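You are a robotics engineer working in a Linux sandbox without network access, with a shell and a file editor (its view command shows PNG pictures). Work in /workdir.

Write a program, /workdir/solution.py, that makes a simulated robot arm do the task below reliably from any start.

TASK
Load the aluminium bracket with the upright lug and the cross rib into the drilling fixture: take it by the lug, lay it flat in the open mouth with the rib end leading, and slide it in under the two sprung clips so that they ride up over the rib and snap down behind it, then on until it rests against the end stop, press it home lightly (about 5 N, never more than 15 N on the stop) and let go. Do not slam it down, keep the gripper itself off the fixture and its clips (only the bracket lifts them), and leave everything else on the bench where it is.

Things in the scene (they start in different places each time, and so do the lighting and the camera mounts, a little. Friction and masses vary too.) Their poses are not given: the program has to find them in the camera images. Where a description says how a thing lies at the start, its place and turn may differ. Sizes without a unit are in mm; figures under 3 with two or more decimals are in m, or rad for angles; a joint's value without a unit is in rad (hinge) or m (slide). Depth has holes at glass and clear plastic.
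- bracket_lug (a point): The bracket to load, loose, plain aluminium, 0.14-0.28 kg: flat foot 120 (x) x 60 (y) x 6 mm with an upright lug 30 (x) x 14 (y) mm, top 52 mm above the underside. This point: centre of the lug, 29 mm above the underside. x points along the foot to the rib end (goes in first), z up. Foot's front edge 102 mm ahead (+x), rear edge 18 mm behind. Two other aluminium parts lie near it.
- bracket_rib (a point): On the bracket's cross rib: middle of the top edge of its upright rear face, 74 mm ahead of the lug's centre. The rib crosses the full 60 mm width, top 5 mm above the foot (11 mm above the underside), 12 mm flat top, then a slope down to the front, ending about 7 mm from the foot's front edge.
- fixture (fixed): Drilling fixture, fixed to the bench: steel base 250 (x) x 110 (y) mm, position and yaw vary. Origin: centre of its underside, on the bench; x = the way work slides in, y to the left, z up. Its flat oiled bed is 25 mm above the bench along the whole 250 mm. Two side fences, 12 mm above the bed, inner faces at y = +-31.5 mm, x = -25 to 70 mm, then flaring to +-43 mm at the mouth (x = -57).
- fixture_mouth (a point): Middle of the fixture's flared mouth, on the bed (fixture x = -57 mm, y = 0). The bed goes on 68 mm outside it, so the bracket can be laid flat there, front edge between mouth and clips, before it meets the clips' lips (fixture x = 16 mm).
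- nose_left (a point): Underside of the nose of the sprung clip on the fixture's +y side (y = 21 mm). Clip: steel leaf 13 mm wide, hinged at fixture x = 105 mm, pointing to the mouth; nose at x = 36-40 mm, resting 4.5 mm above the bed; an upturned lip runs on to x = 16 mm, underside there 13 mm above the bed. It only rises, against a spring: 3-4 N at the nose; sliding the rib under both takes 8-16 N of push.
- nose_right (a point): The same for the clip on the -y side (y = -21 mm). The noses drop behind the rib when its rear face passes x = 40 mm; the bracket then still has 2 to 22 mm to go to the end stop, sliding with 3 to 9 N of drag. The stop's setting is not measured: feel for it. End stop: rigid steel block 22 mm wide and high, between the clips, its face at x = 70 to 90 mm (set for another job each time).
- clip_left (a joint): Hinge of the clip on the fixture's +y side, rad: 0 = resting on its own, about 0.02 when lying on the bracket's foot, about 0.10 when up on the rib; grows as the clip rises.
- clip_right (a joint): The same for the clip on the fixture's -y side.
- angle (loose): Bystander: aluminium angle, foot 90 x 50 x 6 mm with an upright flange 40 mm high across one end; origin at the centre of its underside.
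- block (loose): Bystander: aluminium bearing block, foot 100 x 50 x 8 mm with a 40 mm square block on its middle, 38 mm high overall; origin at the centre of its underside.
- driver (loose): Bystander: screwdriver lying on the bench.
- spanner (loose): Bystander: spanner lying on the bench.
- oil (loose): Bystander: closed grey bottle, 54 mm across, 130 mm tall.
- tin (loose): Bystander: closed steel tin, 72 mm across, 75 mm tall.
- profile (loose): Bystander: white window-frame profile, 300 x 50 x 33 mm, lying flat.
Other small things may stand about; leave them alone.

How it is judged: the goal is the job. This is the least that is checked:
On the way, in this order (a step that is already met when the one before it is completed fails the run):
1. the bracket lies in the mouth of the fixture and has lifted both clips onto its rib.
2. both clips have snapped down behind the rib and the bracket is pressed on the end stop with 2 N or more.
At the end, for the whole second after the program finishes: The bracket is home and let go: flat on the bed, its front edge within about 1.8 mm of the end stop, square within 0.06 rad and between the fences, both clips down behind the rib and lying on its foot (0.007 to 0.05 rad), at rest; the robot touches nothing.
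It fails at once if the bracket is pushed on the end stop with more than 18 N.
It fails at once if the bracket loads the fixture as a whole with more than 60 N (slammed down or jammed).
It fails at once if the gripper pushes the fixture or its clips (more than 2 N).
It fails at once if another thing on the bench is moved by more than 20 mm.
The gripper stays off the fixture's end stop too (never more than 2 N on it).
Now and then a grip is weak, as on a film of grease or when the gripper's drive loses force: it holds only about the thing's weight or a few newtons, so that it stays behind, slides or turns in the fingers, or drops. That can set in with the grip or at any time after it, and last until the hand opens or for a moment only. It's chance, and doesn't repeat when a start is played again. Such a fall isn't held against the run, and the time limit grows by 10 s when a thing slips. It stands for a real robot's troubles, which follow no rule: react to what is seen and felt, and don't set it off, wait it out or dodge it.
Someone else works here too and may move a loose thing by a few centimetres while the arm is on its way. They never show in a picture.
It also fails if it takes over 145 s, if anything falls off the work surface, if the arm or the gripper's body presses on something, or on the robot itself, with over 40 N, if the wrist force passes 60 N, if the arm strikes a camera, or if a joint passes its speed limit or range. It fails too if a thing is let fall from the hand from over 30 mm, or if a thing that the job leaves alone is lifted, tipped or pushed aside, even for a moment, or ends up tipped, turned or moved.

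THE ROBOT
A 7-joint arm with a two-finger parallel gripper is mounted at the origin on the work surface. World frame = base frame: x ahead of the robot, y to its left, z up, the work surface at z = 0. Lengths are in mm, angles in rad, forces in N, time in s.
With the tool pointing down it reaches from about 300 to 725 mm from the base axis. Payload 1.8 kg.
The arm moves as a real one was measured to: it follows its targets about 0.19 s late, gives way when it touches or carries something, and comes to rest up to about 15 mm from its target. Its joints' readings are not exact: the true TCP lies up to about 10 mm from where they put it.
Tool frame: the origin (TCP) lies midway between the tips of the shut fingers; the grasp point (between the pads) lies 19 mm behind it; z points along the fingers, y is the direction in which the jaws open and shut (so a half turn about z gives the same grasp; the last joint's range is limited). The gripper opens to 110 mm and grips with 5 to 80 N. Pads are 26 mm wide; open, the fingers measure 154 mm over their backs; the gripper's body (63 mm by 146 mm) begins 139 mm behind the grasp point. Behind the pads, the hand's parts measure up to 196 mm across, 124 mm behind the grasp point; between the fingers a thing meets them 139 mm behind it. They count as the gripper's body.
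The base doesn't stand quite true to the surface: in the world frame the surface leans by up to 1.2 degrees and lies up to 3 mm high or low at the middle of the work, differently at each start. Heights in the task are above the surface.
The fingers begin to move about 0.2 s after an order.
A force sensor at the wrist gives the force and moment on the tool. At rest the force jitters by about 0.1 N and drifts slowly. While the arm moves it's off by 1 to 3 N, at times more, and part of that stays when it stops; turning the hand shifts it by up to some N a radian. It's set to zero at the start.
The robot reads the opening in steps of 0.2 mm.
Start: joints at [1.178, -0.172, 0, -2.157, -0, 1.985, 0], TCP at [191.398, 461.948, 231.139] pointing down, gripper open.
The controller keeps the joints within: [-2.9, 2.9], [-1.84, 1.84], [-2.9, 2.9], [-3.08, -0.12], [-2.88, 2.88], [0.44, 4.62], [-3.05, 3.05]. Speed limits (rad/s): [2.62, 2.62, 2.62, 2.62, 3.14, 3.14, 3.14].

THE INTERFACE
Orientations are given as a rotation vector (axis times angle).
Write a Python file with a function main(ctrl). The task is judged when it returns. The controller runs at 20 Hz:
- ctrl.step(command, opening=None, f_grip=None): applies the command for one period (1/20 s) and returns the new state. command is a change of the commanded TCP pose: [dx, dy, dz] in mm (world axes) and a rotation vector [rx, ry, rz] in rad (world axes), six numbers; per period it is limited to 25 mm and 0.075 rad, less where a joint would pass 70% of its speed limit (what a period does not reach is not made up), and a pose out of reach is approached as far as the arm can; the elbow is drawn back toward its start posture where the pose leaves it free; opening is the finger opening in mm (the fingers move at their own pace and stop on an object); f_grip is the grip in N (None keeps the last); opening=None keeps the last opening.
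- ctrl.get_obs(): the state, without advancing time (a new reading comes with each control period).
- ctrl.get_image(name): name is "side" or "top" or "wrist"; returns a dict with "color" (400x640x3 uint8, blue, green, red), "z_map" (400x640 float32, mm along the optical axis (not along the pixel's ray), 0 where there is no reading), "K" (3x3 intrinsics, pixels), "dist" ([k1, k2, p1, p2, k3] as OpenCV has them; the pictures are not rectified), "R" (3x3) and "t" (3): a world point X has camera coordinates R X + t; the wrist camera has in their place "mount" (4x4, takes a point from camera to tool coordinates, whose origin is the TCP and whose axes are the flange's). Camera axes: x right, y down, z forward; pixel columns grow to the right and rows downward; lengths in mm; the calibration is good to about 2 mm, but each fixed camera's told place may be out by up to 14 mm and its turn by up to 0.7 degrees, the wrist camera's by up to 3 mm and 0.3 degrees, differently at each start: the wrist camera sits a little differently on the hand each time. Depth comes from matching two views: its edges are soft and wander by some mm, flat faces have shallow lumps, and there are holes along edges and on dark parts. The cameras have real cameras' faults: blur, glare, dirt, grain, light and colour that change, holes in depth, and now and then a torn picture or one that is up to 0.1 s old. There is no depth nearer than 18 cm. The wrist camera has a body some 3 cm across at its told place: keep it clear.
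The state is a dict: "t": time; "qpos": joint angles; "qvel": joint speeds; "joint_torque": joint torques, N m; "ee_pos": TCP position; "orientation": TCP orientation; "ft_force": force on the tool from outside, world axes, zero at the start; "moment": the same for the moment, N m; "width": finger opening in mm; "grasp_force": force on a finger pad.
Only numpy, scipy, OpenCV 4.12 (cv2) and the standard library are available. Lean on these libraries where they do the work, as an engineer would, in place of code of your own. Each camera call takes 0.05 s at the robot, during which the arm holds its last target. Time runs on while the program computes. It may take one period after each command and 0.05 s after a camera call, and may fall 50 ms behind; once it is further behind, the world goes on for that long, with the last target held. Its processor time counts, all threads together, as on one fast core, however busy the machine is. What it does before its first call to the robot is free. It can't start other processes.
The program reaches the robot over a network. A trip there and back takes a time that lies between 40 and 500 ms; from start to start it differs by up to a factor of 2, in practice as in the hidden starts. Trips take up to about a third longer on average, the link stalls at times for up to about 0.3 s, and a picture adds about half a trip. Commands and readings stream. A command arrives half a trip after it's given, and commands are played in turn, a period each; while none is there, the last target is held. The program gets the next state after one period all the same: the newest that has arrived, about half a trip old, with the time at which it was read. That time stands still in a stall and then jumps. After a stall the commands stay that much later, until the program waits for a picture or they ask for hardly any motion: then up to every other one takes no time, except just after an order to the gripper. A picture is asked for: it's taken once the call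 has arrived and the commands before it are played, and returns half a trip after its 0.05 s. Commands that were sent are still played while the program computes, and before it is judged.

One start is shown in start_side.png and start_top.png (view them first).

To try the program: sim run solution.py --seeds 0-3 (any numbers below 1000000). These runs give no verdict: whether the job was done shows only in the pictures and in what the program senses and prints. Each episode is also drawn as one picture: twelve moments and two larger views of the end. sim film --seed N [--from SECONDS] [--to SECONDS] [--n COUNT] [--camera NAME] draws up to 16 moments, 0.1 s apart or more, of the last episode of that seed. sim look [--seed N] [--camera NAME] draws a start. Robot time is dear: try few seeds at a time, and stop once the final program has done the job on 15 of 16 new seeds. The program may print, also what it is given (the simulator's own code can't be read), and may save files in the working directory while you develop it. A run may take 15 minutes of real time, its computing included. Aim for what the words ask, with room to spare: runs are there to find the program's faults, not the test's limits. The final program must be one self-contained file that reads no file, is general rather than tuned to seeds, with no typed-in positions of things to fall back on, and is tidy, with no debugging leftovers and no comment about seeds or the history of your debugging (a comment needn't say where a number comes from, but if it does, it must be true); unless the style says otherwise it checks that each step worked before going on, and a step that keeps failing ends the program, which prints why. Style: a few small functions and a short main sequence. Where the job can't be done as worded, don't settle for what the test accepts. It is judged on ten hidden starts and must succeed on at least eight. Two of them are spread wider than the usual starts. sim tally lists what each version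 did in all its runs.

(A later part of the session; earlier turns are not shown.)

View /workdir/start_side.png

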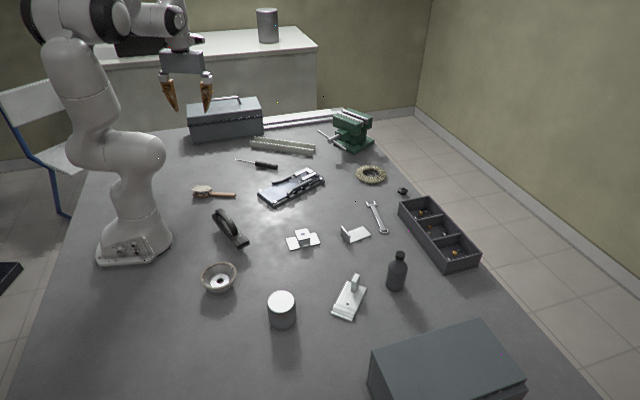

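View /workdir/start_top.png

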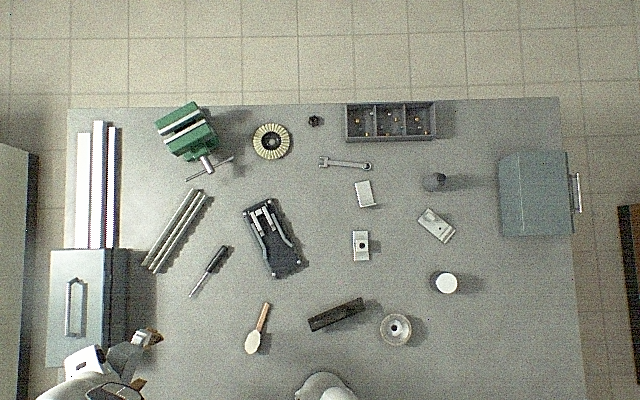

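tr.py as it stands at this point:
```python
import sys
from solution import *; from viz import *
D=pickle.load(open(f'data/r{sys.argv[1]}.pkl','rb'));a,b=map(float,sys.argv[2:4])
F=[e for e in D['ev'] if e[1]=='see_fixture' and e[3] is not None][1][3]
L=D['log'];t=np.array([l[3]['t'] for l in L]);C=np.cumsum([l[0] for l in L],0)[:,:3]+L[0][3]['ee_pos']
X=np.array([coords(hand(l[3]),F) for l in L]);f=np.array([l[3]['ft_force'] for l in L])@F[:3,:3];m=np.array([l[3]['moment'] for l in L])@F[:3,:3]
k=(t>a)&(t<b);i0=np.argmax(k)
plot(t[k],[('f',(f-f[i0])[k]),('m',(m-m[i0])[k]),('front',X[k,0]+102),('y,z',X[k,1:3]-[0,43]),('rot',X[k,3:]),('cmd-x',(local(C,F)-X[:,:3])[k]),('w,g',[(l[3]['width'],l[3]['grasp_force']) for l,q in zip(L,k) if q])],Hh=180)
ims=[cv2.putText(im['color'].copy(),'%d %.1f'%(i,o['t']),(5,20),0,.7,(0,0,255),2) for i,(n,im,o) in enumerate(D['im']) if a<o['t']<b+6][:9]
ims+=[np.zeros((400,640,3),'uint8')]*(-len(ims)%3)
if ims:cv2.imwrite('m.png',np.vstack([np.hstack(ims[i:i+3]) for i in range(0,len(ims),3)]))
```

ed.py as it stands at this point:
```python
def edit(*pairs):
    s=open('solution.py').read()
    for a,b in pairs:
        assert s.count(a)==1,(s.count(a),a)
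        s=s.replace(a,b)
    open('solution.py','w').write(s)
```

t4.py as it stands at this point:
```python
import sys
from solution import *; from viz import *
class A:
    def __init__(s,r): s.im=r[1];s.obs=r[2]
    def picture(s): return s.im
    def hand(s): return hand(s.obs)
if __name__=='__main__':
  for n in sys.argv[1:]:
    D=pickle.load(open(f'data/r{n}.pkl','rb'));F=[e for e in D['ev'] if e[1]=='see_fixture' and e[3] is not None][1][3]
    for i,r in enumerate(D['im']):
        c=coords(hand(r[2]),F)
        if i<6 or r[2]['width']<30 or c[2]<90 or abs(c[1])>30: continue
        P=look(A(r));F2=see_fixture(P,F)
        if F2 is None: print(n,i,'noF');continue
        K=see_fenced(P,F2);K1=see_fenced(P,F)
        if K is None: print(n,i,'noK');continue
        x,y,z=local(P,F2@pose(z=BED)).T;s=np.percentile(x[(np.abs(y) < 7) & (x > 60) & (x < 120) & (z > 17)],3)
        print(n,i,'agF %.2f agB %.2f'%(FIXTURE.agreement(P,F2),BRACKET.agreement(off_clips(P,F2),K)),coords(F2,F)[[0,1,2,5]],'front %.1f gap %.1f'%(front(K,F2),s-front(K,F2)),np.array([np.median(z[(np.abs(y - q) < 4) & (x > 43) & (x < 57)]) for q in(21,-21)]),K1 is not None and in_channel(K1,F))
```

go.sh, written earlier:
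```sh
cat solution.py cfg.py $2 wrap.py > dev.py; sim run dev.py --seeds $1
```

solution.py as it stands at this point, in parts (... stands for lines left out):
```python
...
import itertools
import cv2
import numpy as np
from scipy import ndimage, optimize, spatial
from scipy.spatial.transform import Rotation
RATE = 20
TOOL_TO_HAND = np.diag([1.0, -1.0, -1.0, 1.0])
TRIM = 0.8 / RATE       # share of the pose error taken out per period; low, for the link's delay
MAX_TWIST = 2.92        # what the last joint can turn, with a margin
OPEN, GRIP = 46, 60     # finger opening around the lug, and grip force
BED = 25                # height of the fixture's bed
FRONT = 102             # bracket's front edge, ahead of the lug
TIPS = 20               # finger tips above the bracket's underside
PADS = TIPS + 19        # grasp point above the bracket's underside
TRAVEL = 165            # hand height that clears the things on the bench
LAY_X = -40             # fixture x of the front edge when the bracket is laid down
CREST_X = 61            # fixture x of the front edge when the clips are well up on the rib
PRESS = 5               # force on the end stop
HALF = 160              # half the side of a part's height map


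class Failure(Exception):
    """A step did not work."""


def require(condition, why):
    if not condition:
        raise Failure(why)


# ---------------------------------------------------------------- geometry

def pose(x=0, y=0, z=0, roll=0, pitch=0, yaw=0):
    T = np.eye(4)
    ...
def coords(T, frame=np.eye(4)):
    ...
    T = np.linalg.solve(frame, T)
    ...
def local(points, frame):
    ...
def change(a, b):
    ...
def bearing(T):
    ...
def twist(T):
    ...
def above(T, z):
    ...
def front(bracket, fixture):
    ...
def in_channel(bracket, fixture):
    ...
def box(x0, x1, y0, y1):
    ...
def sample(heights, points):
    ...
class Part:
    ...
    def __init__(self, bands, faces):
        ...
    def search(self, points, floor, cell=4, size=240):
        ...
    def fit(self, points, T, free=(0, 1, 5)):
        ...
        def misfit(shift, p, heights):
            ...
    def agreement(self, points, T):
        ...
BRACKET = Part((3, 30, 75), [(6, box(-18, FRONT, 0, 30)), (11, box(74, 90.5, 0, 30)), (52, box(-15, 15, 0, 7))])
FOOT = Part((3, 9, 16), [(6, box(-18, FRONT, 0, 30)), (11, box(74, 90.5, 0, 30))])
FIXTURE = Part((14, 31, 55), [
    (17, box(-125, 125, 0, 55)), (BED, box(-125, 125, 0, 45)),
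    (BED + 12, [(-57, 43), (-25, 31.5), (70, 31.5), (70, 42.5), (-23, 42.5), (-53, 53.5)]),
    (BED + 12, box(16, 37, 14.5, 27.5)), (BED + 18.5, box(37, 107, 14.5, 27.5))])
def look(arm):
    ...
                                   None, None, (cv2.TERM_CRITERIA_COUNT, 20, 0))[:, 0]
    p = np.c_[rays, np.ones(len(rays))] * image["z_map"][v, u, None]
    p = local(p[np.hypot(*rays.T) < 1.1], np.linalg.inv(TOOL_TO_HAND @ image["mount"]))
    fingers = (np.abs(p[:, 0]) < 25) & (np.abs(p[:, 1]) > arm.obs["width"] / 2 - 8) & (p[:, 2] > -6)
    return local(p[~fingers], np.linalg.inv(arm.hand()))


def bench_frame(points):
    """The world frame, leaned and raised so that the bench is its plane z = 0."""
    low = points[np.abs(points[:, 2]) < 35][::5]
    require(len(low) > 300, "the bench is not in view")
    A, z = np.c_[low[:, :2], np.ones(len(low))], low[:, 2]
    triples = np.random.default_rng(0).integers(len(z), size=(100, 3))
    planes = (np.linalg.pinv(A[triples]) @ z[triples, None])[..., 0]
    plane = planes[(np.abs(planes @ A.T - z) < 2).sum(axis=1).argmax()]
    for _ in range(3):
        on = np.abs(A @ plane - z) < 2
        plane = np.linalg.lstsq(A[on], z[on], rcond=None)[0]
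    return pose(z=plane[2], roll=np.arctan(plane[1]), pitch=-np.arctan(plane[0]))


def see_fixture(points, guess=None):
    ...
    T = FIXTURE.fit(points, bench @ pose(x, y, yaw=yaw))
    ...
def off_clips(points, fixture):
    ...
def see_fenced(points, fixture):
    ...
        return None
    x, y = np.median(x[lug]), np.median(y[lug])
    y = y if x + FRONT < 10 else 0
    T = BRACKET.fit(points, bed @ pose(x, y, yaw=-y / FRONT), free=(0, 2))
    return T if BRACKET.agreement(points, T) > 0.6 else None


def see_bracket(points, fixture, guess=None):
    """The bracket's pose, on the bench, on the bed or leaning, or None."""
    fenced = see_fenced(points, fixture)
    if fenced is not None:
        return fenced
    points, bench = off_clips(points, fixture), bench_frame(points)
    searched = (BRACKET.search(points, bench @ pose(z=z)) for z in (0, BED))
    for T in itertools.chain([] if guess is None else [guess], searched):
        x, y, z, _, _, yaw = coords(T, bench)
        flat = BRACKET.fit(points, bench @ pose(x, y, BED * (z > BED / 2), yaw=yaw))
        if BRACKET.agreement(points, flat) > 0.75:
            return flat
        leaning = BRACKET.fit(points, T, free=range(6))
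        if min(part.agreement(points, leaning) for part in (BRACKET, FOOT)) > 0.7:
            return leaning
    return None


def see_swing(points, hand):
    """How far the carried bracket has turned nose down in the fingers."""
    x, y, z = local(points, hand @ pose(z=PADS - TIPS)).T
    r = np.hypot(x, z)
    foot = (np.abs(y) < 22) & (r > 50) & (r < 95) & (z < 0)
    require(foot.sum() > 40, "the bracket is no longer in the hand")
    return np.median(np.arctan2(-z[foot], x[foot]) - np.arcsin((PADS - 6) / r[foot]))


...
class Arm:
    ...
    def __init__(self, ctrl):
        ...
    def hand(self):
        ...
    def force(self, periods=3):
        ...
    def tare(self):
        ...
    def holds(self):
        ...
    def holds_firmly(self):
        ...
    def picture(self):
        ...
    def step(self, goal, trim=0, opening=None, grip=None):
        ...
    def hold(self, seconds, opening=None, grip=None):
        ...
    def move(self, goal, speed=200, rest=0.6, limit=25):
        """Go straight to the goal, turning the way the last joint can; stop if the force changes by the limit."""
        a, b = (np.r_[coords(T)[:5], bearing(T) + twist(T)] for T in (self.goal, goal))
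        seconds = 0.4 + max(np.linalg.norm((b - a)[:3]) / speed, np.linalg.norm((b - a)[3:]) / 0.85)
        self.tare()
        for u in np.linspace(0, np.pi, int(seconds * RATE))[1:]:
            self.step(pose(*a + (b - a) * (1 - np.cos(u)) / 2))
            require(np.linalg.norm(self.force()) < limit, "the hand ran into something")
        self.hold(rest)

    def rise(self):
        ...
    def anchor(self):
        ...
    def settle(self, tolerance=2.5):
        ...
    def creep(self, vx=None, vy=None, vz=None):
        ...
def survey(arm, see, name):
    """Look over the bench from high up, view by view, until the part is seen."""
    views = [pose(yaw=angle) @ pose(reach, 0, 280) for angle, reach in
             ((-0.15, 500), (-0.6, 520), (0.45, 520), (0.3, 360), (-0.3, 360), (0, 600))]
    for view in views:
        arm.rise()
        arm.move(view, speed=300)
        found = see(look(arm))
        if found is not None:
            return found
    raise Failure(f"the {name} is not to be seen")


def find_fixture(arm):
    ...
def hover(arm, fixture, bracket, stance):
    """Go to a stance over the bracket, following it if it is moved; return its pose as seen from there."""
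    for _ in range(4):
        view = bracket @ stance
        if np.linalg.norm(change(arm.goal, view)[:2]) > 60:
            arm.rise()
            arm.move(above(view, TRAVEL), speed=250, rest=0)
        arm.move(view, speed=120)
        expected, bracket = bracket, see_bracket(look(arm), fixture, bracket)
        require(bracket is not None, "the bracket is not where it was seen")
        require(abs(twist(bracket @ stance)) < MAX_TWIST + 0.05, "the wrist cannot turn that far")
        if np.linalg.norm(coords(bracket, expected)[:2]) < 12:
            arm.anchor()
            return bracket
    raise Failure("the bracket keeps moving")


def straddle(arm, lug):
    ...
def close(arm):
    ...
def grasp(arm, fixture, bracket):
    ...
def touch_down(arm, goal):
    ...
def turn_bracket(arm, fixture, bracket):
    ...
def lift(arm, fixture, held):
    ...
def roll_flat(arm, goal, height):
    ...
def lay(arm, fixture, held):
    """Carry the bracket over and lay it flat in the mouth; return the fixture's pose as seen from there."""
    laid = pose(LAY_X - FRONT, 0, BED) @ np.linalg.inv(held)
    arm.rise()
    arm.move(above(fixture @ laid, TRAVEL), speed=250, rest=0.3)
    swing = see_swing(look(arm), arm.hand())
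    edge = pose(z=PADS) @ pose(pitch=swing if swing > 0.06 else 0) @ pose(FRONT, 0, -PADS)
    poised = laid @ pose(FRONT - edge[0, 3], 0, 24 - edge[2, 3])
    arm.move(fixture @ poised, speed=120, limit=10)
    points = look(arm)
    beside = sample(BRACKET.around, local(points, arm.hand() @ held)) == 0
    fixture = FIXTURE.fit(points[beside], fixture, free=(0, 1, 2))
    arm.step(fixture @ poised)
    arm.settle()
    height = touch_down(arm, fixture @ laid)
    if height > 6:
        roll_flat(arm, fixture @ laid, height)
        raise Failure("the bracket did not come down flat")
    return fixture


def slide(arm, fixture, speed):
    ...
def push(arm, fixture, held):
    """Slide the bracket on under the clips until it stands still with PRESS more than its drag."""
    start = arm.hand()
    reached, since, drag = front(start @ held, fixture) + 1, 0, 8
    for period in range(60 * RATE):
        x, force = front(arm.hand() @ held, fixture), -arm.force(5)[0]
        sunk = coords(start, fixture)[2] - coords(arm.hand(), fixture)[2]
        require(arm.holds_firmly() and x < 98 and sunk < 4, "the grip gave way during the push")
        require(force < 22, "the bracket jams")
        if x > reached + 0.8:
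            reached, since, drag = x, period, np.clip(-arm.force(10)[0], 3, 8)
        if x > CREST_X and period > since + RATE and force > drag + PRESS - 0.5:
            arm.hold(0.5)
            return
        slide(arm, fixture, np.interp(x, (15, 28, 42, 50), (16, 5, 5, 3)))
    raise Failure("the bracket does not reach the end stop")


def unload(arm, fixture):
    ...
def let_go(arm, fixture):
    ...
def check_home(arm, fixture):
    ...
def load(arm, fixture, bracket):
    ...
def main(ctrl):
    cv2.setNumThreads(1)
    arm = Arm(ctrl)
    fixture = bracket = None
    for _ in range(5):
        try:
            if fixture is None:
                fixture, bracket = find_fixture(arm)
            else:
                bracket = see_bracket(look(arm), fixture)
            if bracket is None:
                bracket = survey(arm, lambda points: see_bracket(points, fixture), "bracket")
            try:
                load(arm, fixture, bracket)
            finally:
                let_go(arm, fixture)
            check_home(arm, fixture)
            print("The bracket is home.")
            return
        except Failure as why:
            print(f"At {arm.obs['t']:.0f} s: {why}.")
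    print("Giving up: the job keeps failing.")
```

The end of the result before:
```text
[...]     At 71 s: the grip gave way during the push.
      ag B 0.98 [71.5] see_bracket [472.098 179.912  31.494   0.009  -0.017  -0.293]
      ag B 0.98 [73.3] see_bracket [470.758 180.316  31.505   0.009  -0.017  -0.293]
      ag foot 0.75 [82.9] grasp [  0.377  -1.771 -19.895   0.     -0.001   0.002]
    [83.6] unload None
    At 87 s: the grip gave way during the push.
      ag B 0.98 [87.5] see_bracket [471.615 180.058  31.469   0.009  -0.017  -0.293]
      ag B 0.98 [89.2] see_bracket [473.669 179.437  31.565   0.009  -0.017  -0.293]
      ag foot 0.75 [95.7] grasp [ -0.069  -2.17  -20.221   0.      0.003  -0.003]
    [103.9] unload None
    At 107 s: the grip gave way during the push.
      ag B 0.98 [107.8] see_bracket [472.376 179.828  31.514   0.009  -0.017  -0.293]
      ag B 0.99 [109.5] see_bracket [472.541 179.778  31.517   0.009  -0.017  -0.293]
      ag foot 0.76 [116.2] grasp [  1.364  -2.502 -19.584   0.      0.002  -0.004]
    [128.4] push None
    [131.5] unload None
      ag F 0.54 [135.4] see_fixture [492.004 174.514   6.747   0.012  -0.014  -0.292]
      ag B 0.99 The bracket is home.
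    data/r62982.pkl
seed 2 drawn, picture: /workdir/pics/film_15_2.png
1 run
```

```bash
cd /workdir; python3 tr.py 62982 40 135
```

View /workdir/p.png

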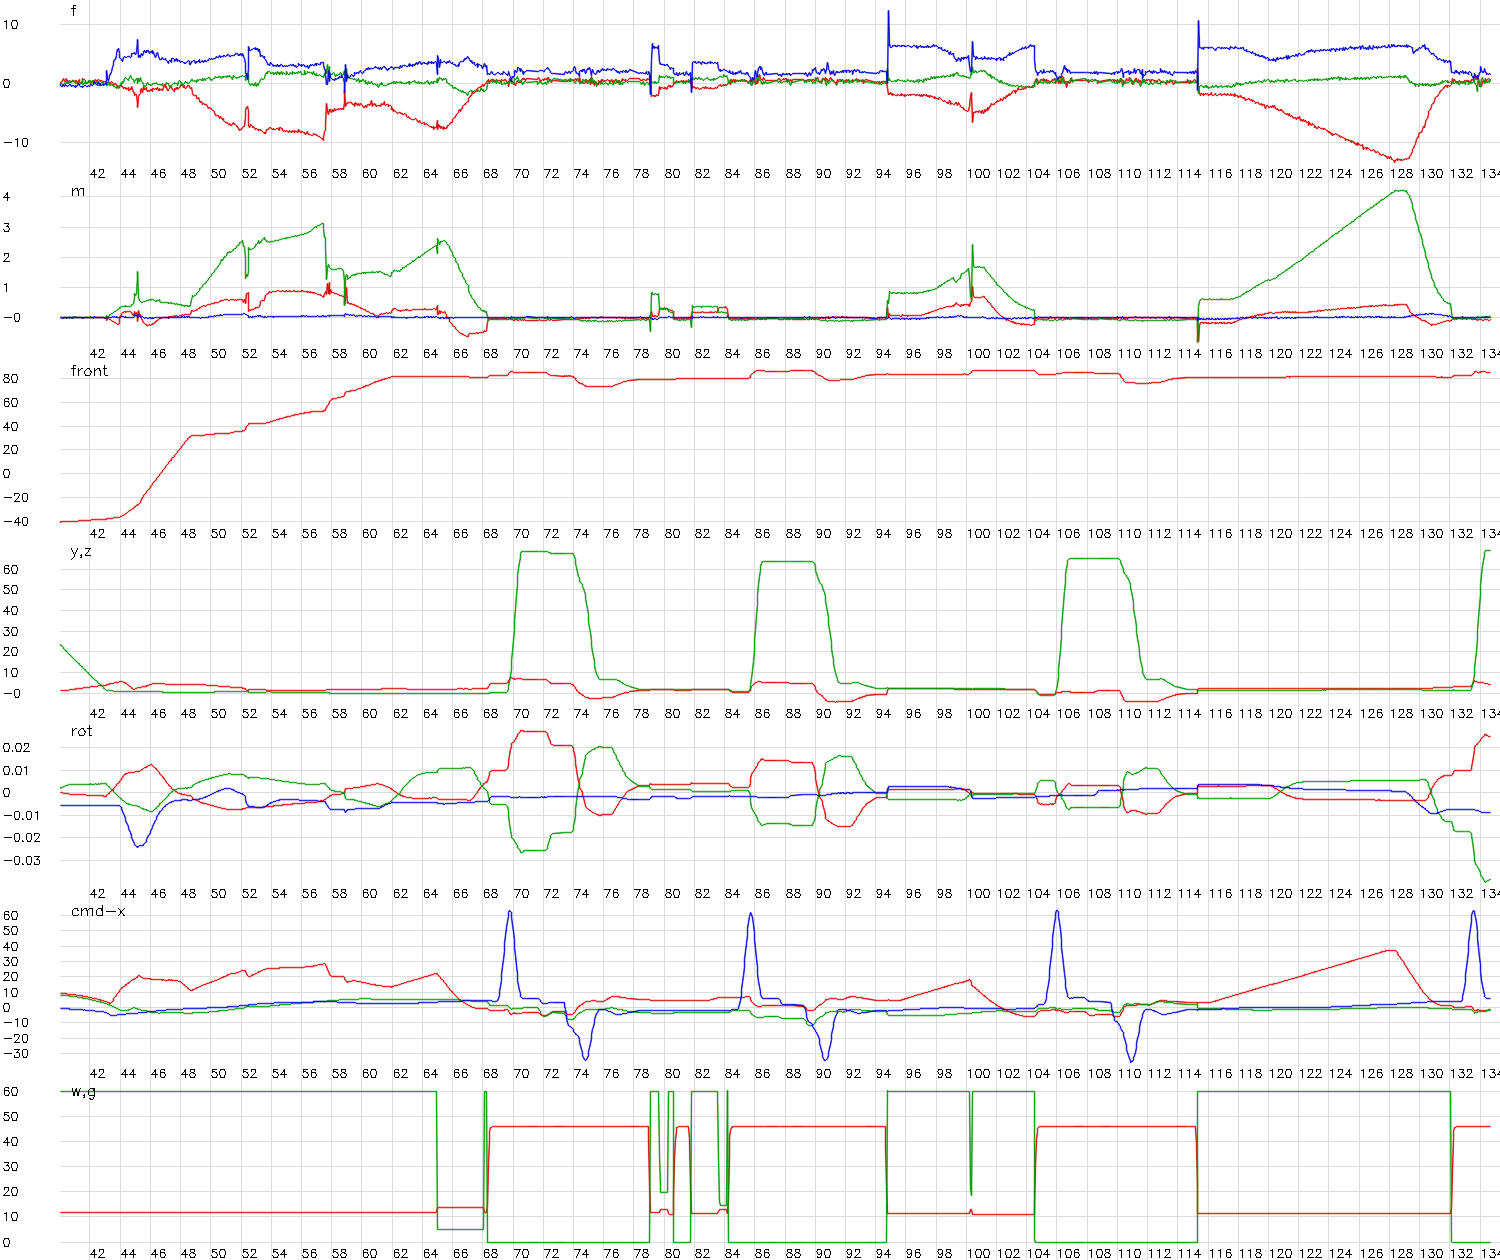

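```bash
cd /workdir; python3 - <<'E'
from ed import edit
edit(
("fixture) + 1, 0, 8\n","fixture) + 1, 0, 6  # a middling drag until it is felt\n"),
("PRESS - 0.5:","PRESS - 0.6:"),
("        slide(arm, fixture, np.interp(x, (15, 28, 42, 50), (16, 5, 5, 3)))","        slide(arm, fixture, np.interp(x, (15, 28, 42, 50), (16, 7, 7, 4)))"),
("if height > 6:","if height > 4.5:"),
("    for _ in range(5):\n        try","    for _ in range(6):\n        try"),
)
E
t(){ (cat inj.py; echo "$2") > i.py; echo "=== $2"; sh go.sh $1 i.py; }
t 8-9 "_inject(lambda s:s.goal[2,3]>150 and abs(coords(s.goal,_FX[0])[1])<45,drop=True,dur=.5)"
t 10 "_inject(lambda s:_fr(s)>-70 and s.goal[2,3]<130,drop=True,dur=.5)"
```

```text
=== _inject(lambda s:s.goal[2,3]>150 and abs(coords(s.goal,_FX[0])[1])<45,drop=True,dur=.5)
seed 8: stopped at 145.01 s: out of time (145.01 s, 29.57 s of it while the program computed)
  peaks (forces smoothed over 0.04 s; joint_speed as a share of its limit): {'wrist_N': 3.12, 'joint_speed': 0.51}; upsets: ['bracket was moved 16 mm at 25.9 s']
  printed:
    Traceback (most recent call last):
      File "/workdir/dev.py", line 630, in main
        try: _main(c)
             ~~~~~^^^
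      File "/workdir/dev.py", line 572, in main
        bracket = survey(arm, lambda points: see_bracket(points, fixture), "bracket")
      File "/workdir/dev.py", line 344, in survey
        arm.move(view, speed=300)
        ~~~~~~~~^^^^^^^^^^^^^^^^^
      File "/workdir/dev.py", line 303, in move
        self.step(pose(*a + (b - a) * (1 - np.cos(u)) / 2))
        ~~~~~~~~~^^^^^^^^^^^^^^^^^^^^^^^^^^^^^^^^^^^^^^^^^^
      File "/workdir/dev.py", line 599, in step
        st(s,goal,trim,opening,grip_)
        ~~^^^^^^^^^^^^^^^^^^^^^^^^^^^
      File "/workdir/dev.py", line 288, in step
        self.obs = self.ctrl.step(change(self.goal, goal) + trim, opening, grip)
                   ~~~~~~~~~~~~~~^^^^^^^^^^^^^^^^^^^^^^^^^^^^^^^^^^^^^^^^^^^^^^^
      File "/workdir/dev.py", line 613, in step
        o=s.c.step(cmd,opening,f_grip);s.D['log'].append((np.array(cmd),opening,f_grip,o));return o
    Over: ended
    
    During handling of the above exception, another exception occurred:
    
    Traceback (most recent call last):
      File "/workdir/dev.py", line 633, in main
        _pk.dump(c.D,open(n,'wb'));print(n)
        ~~~~~~~~^^^^^^^^^^^^^^^^^^
    OSError: [Errno 27] File too large
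      ag F 0.75 [4.0] see_fixture [531.13  263.094  -2.77   -0.017   0.003   0.268]
      ag B 0.38   ag B 0.56   ag foot 0.82   ag B 0.02   ag B 0.0   ag foot 0.0 [5.7] see_bracket None
      ag F 0.94 [9.6] see_fixture [523.357 265.544   4.026  -0.014  -0.007   0.267]
      ag B 0.0   ag B 0.0   ag foot 0.06   ag B 0.03   ag B 0.0   ag foot 0.26 [13.3] see_bracket None
      ag B 0.0   ag B 0.0   ag foot 0.0   ag B 0.0   ag B 0.11   ag foot 0.27 [16.8] see_bracket None
      ag B 0.0   ag B 0.0   ag foot 0.11   ag B 0.03   ag B 0.0   ag foot 0.18 [21.1] see_bracket None
      ag B 0.88 [23.9] see_bracket [ 419.798 -216.022    8.088   -0.007    0.013    1.517]
      ag B 0.99 [28.2] see_bracket [ 435.082 -196.251    4.693   -0.005    0.016    1.503]
      ag B 0.98 [30.3] see_bracket [ 434.81  -195.959    4.805   -0.005    0.016    1.499]
      ag foot 0.79 [40.3] grasp [  1.724   0.634 -18.55    0.      0.003   0.002]
      ag foot 0.98 INJECT 44.8167
    At 52 s: the bracket is no longer in the hand.
      ag B 0.02   ag B 0.27   ag foot 0.04   ag B 0.0   ag B 0.0   ag foot 0.0 [53.2] see_bracket None
      ag B 0.0   ag B 0.0   ag foot 0.04   ag B 0.03   ag B 0.0   ag foot 0.25 [57.0] see_bracket None
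      ag B 0.0   ag B 0.0   ag foot 0.0   ag B 0.01   ag B 0.02   ag foot 0.0 [60.4] see_bracket None
      ag B 0.03   ag B 0.0   ag foot 0.0   ag B 0.0   ag B 0.0   ag foot 0.0 [64.7] see_bracket None
      ag B 0.0   ag B 0.0   ag foot 0.0   ag B 0.01   ag B 0.01   ag foot 0.0 [67.8] see_bracket None
      ag B 0.0   ag B 0.0   ag foot 0.58   ag B 0.04   ag B 0.11   ag foot 0.32 [71.2] see_bracket None
      ag B 0.0   ag B 0.0   ag foot 0.0   ag B 0.01   ag B 0.01   ag foot 0.0 [74.7] see_bracket None
    At 74 s: the bracket is not to be seen.
      ag B 0.0   ag B 0.0   ag foot 0.0   ag B 0.01   ag B 0.01   ag foot 0.0 [76.4] see_bracket None
      ag B 0.0   ag B 0.0   ag foot 0.0   ag B 0.03   ag B 0.12   ag foot 0.36 [79.4] see_bracket None
      ag B 0.0   ag B 0.0   ag foot 0.0   ag B 0.01   ag B 0.0   ag foot 0.0 [82.9] see_bracket None
      ag B 0.01   ag B 0.0   ag foot 0.0   ag B 0.02   ag B 0.0   ag foot 0.0 [87.3] see_bracket None
      ag B 0.0   ag B 0.0   ag foot 0.0   ag B 0.01   ag B 0.01   ag foot 0.0 [90.5] see_bracket None
      ag B 0.0   ag B 0.0   ag foot 0.35   ag B 0.03   ag B 0.0   ag foot 0.28 [93.9] see_bracket None
      ag B 0.0   ag B 0.0   ag foot 0.0   ag B 0.01   ag B 0.01   ag foot 0.0 [97.5] see_bracket None
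    At 97 s: the bracket is not to be seen.
      ag B 0.0   ag B 0.0   ag foot 0.0   ag B 0.0   ag B 0.0   ag foot 0.0 [99.2] see_bracket None
      ag B 0.0   ag B 0.0   ag foot 0.0   ag B 0.04   ag B 0.32   ag foot 0.07 [102.1] see_bracket None
      ag B 0.0   ag B 0.0   ag foot 0.0   ag B 0.01   ag B 0.0   ag foot 0.0 [105.5] see_bracket None
      ag B 0.0   ag B 0.0   ag foot 0.0   ag B 0.02   ag B 0.0   ag foot 0.0 [109.8] see_bracket None
      ag B 0.0   ag B 0.0   ag foot 0.0   ag B 0.01   ag B 0.01   ag foot 0.0 [113.2] see_bracket None
      ag B 0.0   ag B 0.0   ag foot 0.5   ag B 0.02   ag B 0.0   ag foot 0.0 [116.6] see_bracket None
      ag B 0.0   ag B 0.0   ag foot 0.0   ag B 0.0   ag B 0.0   ag foot 0.0 [120.2] see_bracket None
    At 119 s: the bracket is not to be seen.
      ag B 0.0   ag B 0.0   ag foot 0.0   ag B 0.01   ag B 0.0   ag foot 0.0 [122.0] see_bracket None
      ag B 0.0   ag B 0.0   ag foot 0.0   ag B 0.02   ag B 0.0   ag foot 0.13 [125.0] see_bracket None
      ag B 0.0   ag B 0.0   ag foot 0.31   ag B 0.01   ag B 0.0   ag foot 0.0 [128.5] see_bracket None
      ag B 0.03   ag B 0.0   ag foot 0.0   ag B 0.01   ag B 0.01   ag foot 0.0 [132.8] see_bracket None
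      ag B 0.0   ag B 0.0   ag foot 0.0   ag B 0.01   ag B 0.01   ag foot 0.0 [136.1] see_bracket None
      ag B 0.0   ag B 0.0   ag foot 0.31   ag B 0.04   ag B 0.0   ag foot 0.24 [139.3] see_bracket None
      ag B 0.0   ag B 0.0   ag foot 0.05   ag B 0.0   ag B 0.0   ag foot 0.0 [142.9] see_bracket None
    At 142 s: the bracket is not to be seen.
      ag B 0.0   ag B 0.0   ag foot 0.0   ag B 0.0   ag B 0.0   ag foot 0.0 [144.4] see_bracket None
seed 9: ran (85.79 s, 3.12 s of it while the program computed)
  peaks (forces smoothed over 0.04 s; joint_speed as a share of its limit): {'wrist_N': 8.64, 'joint_speed': 0.35}; upsets: ['bracket was moved 22 mm at 9.3 s']
  printed:
      ag F 0.93 [3.8] see_fixture [620.195 111.923   1.402  -0.021   0.006   0.248]
      ag B 0.98 [4.8] see_bracket [545.683 -85.169   5.632  -0.012  -0.017  -0.974]
      ag F 0.94 [7.9] see_fixture [616.629 117.799   4.187  -0.019   0.001   0.263]
      ag B 0.97 [11.9] see_bracket [527.303 -89.784   5.944  -0.014  -0.018  -1.035]
      ag B 0.98 [13.7] see_bracket [526.719 -89.839   5.831  -0.015  -0.018  -1.007]
      ag foot 0.83 [21.8] grasp [ -0.766  -1.37  -19.428   0.      0.004  -0.004]
      ag foot 0.98 INJECT 25.575
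    At 30 s: the bracket is no longer in the hand.
      ag B 0.0   ag B 0.0   ag foot 0.15   ag B 0.0   ag B 0.0   ag foot 0.0 [31.7] see_bracket None
      ag B 0.89 [34.1] see_bracket [404.527 -49.855   5.334  -0.017   0.016   0.67 ]
      ag B 0.99 [37.7] see_bracket [404.95  -46.734   6.093  -0.014   0.012   0.665]
      ag foot 0.8 [44.0] grasp [  1.743  -0.657 -21.082   0.      0.002  -0.011]
      ag foot 0.97 [48.4] see_swing 0.01
    [57.8] touch_down -0.27
    [57.8] lay [615.4   117.695   5.113  -0.019   0.001   0.263]
    [77.8] push None
    [80.4] unload None
      ag F 0.53 [84.3] see_fixture [616.822 118.594   4.383  -0.017  -0.      0.263]
      ag B 0.97 The bracket is home.
    data/r62748.pkl
seed 8 drawn, picture: /workdir/pics/film_17_8.png
seed 9 drawn, picture: /workdir/pics/film_17_9.png
2 run
=== _inject(lambda s:_fr(s)>-70 and s.goal[2,3]<130,drop=True,dur=.5)
seed 10: ran (126.17 s, 11.22 s of it while the program computed)
  peaks (forces smoothed over 0.04 s; joint_speed as a share of its limit): {'wrist_N': 10.53, 'joint_speed': 0.4}
  printed:
      ag F 0.93 [4.1] see_fixture [603.773 101.707   3.581  -0.004   0.002  -0.272]
      ag B 0.94 [5.2] see_bracket [ 601.743 -184.965    4.457   -0.001    0.004    0.407]
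      ag F 0.94 [8.7] see_fixture [599.864 108.543   6.105  -0.     -0.002  -0.274]
      ag B 0.99 [12.8] see_bracket [ 601.372 -181.365    3.906   -0.003    0.007    0.406]
      ag foot 0.82 [20.4] grasp [ -0.204   0.526 -20.442  -0.      0.007   0.015]
      ag foot 0.98 [26.2] see_swing 0.0
    INJECT 26.6833
    At 35 s: the bracket fell from the hand.
      ag B 0.0   ag B 0.0   ag foot 0.02   ag B 0.04   ag B 0.17   ag foot 0.0 [36.9] see_bracket None
      ag B 0.0   ag B 0.0   ag foot 0.0   ag B 0.03   ag B 0.04   ag foot 0.0 [40.8] see_bracket None
      ag B 0.0   ag B 0.0   ag foot 0.0   ag B 0.01   ag B 0.0   ag foot 0.0 [44.2] see_bracket None
      ag B 0.02   ag B 0.65   ag foot 0.54   ag B 0.0   ag B 0.0   ag foot 0.0 [48.7] see_bracket None
      ag B 0.05   ag B 0.78   ag foot 0.52   ag B 0.0   ag B 0.01   ag foot 0.0 [51.9] see_bracket None
      ag B 0.04   ag B 0.89   ag foot 0.67   ag B 0.02   ag B 0.0   ag foot 0.0 [55.3] see_bracket None
      ag B 0.0   ag B 0.0   ag foot 0.0   ag B 0.0   ag B 0.0   ag foot 0.04 [58.9] see_bracket None
    At 58 s: the bracket is not to be seen.
      ag B 0.0   ag B 0.0   ag foot 0.0   ag B 0.0   ag B 0.01   ag foot 0.0 [60.6] see_bracket None
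      ag B 0.11   ag B 0.11   ag foot 0.03   ag B 0.03   ag B 0.35   ag foot 0.0 [63.6] see_bracket None
      ag B 0.0   ag B 0.0   ag foot 0.0   ag B 0.01   ag B 0.02   ag foot 0.0 [67.1] see_bracket None
      ag B 0.04   ag B 0.92   ag foot 0.7 [71.1] see_bracket [396.135 164.568  12.639  -0.037  -0.236  -0.32 ]
      ag B 0.04   ag B 0.98   ag foot 0.81 [74.9] see_bracket [398.877 167.449  12.701   0.013  -0.244  -0.312]
      ag foot 0.82 [82.7] grasp [ -1.201   0.184 -19.548  -0.     -0.001   0.018]
      ag foot 0.99 [87.4] see_swing -0.0
    [96.8] touch_down 0.74
    [96.8] lay [597.635 108.612   7.215  -0.     -0.002  -0.274]
    [117.5] push None
    [120.4] unload None
      ag F 0.52 [124.5] see_fixture [599.544 108.608   6.121   0.001  -0.     -0.263]
      ag B 0.98 The bracket is home.
    data/r89579.pkl
seed 10 drawn, picture: /workdir/pics/film_18_10.png
1 run
```

```bash
cd /workdir; sim film --seed 8 --from 44.8 --to 53 --n 4 --camera side; python3 tr.py 89579 34 66
```

View /workdir/pics/film_17_8.png

View /workdir/m.png

```text
picture: /workdir/pics/part_0_8.png
```

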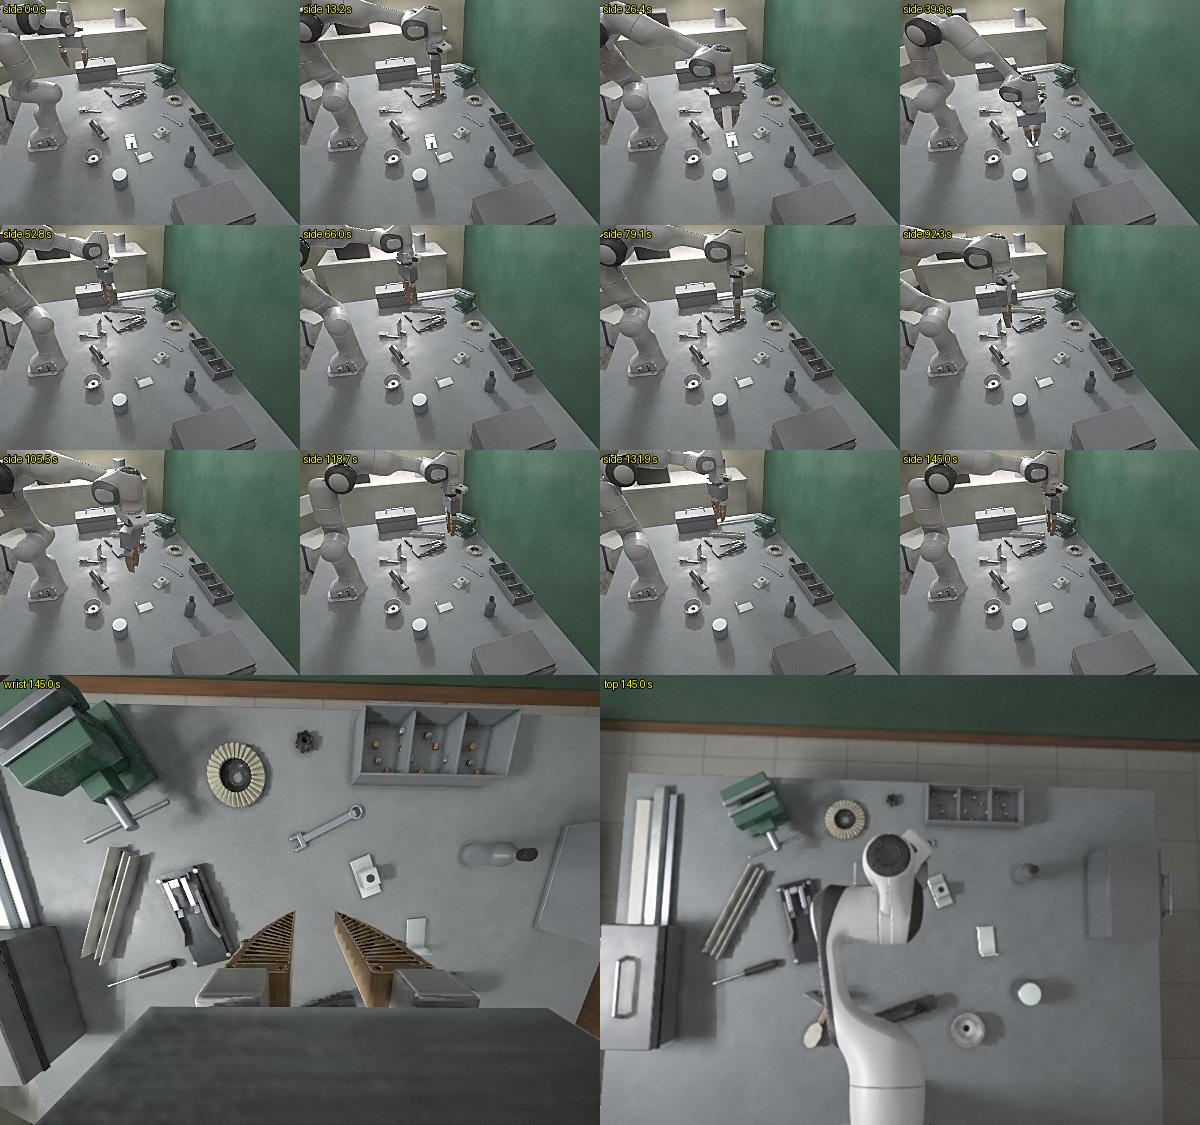

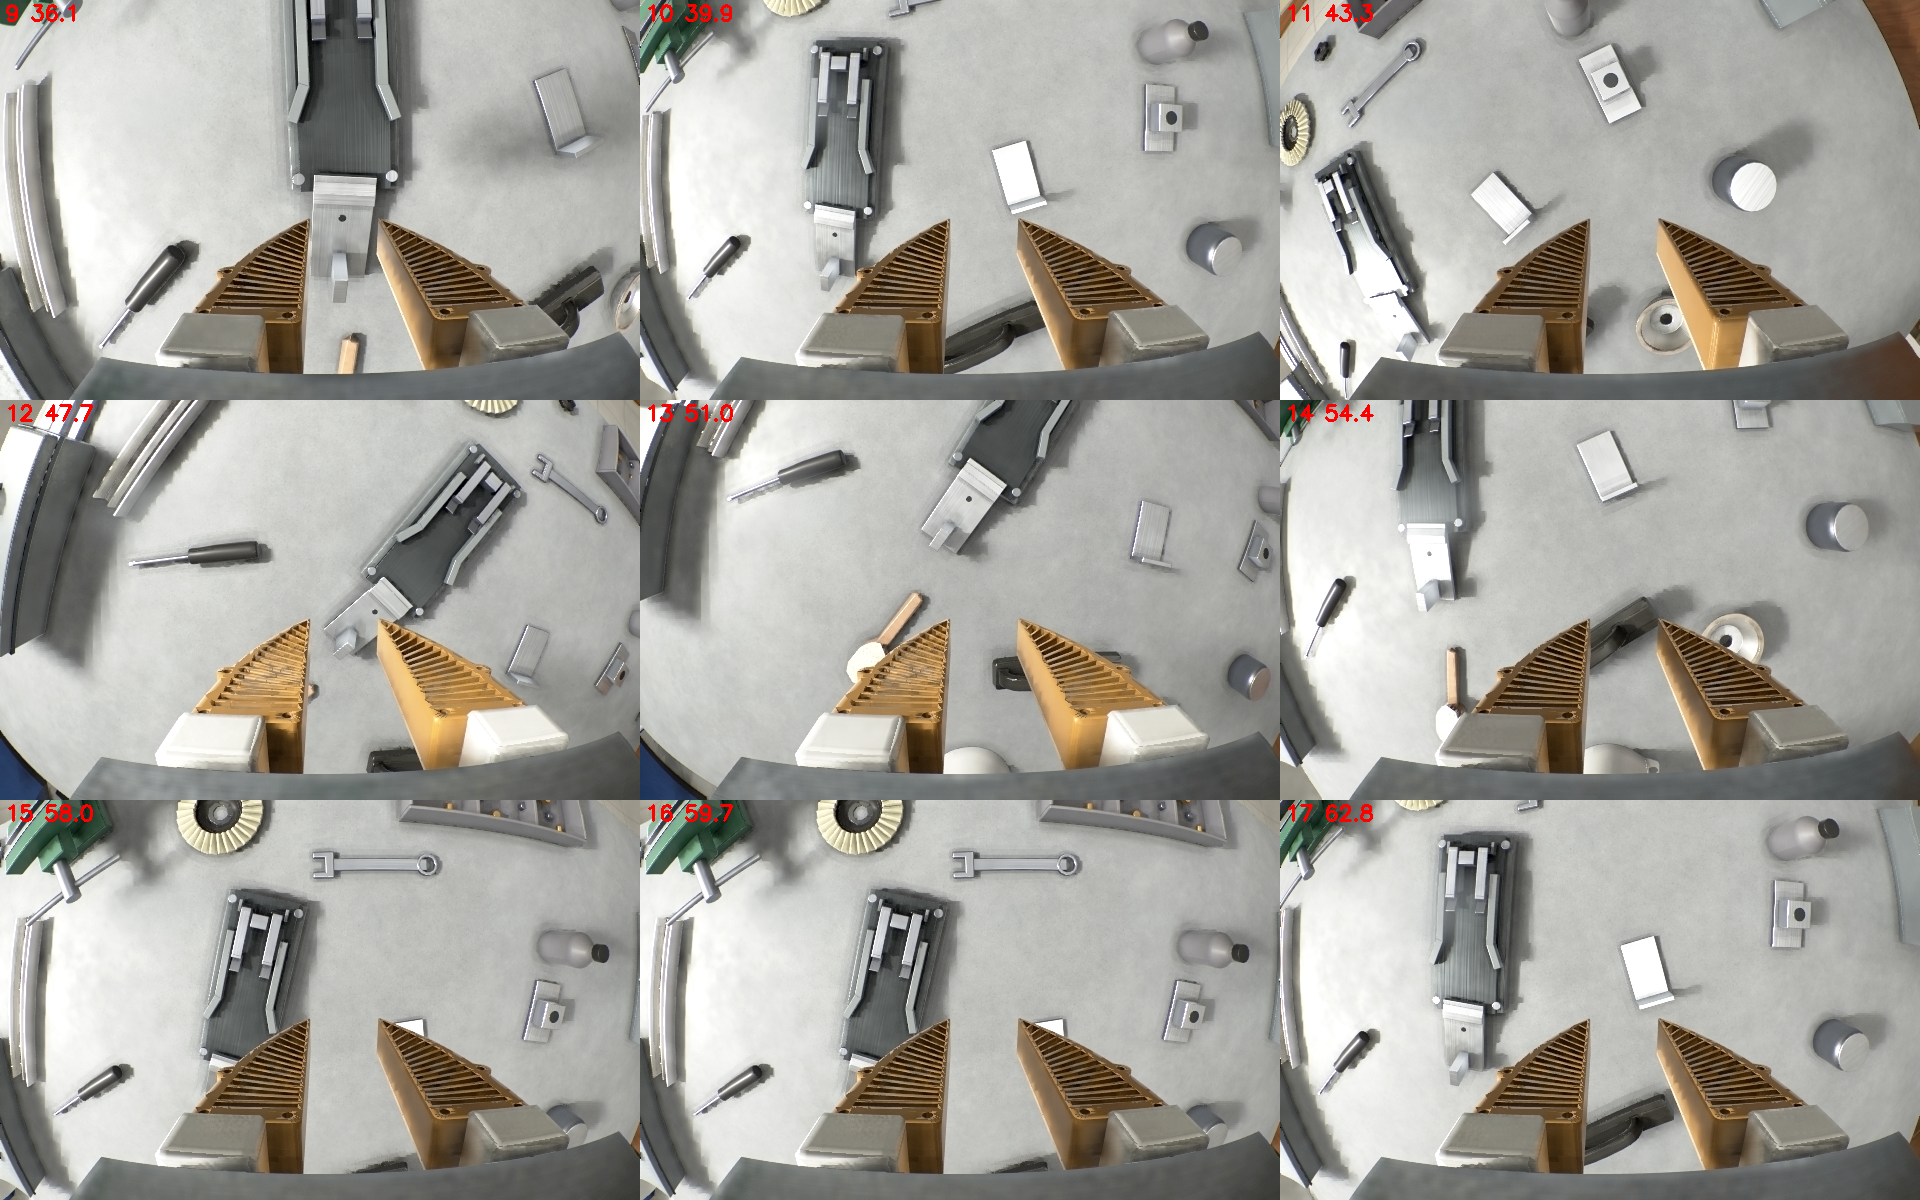

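```bash
cd /workdir; python3 - <<'E'
from ed import edit
s=open('solution.py').read()
cut=lambda a,b:s[s.index(a):s.index(b) if b else None]
edit((cut('def see_bracket(','def see_swing('),'''def see_bracket(points, fixture):
    """The bracket's pose, between the fences, on the bench, on the bed or leaning, or None."""
    fenced = see_fenced(points, fixture)
    if fenced is not None:
        return fenced
    points, bench = off_clips(points, fixture), bench_frame(points)
    for floor in (bench, bench @ pose(z=BED), slope_frame(points, bench)):
        T = BRACKET.fit(points, BRACKET.search(points, floor))
        if BRACKET.agreement(points, T) > 0.75:
            return T
    return None


'''),
("see_bracket(look(arm), fixture, bracket)","see_bracket(look(arm), fixture)"),
('''def bench_frame(''','''def plane_frame(plane):
    """A frame that lies in the plane z = a x + b y + c."""
    a, b, c = plane
    return pose(z=c, roll=np.arctan2(b, np.hypot(1, a)), pitch=-np.arctan(a))


def bench_frame('''),
('''    return pose(z=plane[2], roll=np.arctan(plane[1]), pitch=-np.arctan(plane[0]))
''','''    return plane_frame(plane)


def slope_frame(points, bench):
    """The underside of the flattest sloping patch in view, taken as the foot of a leaning bracket."""
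    p = local(points, bench)
    centres = p[(p[:, 2] > 7) & (p[:, 2] < 70), :2][::10]
    patches = [(np.inf, 0, 0, 0)]
    for near in spatial.KDTree(p[:, :2]).query_ball_point(centres, 22):
        A, z = np.c_[p[near, :2], np.ones(len(near))], p[near, 2]
        plane = np.linalg.lstsq(A, z, rcond=None)[0]
        if len(near) > 50 and 0.06 < np.hypot(*plane[:2]) < 0.6:
            patches.append((np.std(A @ plane - z), *plane))
    return bench @ plane_frame(min(patches)[1:]) @ pose(z=-6)
'''),
("pose(reach, 0, 280)","pose(reach, 0, 330)"),
("((-0.15, 500), (-0.6, 520), (0.45, 520), (0.3, 360), (-0.3, 360), (0, 600))","((-0.15, 460), (-0.55, 520), (-0.45, 340), (0.3, 340), (0.45, 520), (0, 580))"),
('''        self.tare()
        for u in''','''        carrying = self.holds()
        self.tare()
        for u in'''),
('''< limit, "the hand ran into something")
''','''< limit, "the hand ran into something")
            require(self.holds() or not carrying, "the bracket fell from the hand")
'''),
('''    """A step did not work."""
''','''    """A step did not work."""


class Unseen(Failure):
    """A part shows in none of the views, so another try is of no use."""
'''),
('raise Failure(f"the {name} is not to be seen")','raise Unseen(f"no upright {name} is to be seen")'),
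('''{why}.")
    print("Giving up: the job keeps failing.")''','''{why}.")
            if isinstance(why, Unseen):
                break
    print("Giving up: the bracket is not loaded.")'''),
)
E
cat > t6.py <<'E'
from t4 import *; import time,glob
cv2.setNumThreads(1)
D=pickle.load(open('data/r89579.pkl','rb'));F=[e for e in D['ev'] if e[1]=='see_fixture' and e[3] is not None][1][3]
for i in range(9,21):
    P=look(A(D['im'][i]));t=time.time();K=see_bracket(P,F);print(i,None if K is None else (coords(K),round(BRACKET.agreement(P,K),2)),round(time.time()-t,2))
E
python3 t6.py
```

```text
9 (array([400.671, 166.034,  10.964,   0.001,  -0.257,  -0.287]), 0.98) 1.01
10 (array([403.446, 161.435,   5.357,  -0.008,  -0.306,  -0.289]), 0.8) 1.02
11 None 1.03
12 None 1.04
13 (array([401.751, 162.416,  11.884,   0.006,  -0.234,  -0.35 ]), 0.97) 0.98
14 (array([403.876, 156.349,   6.507,   0.008,  -0.231,  -0.318]), 0.94) 1.1
15 None 1.07
16 None 0.99
17 None 1.03
18 None 1.01
19 None 1.02
20 (array([399.817, 166.428,  12.759,   0.01 ,  -0.245,  -0.293]), 0.98) 1.07
```

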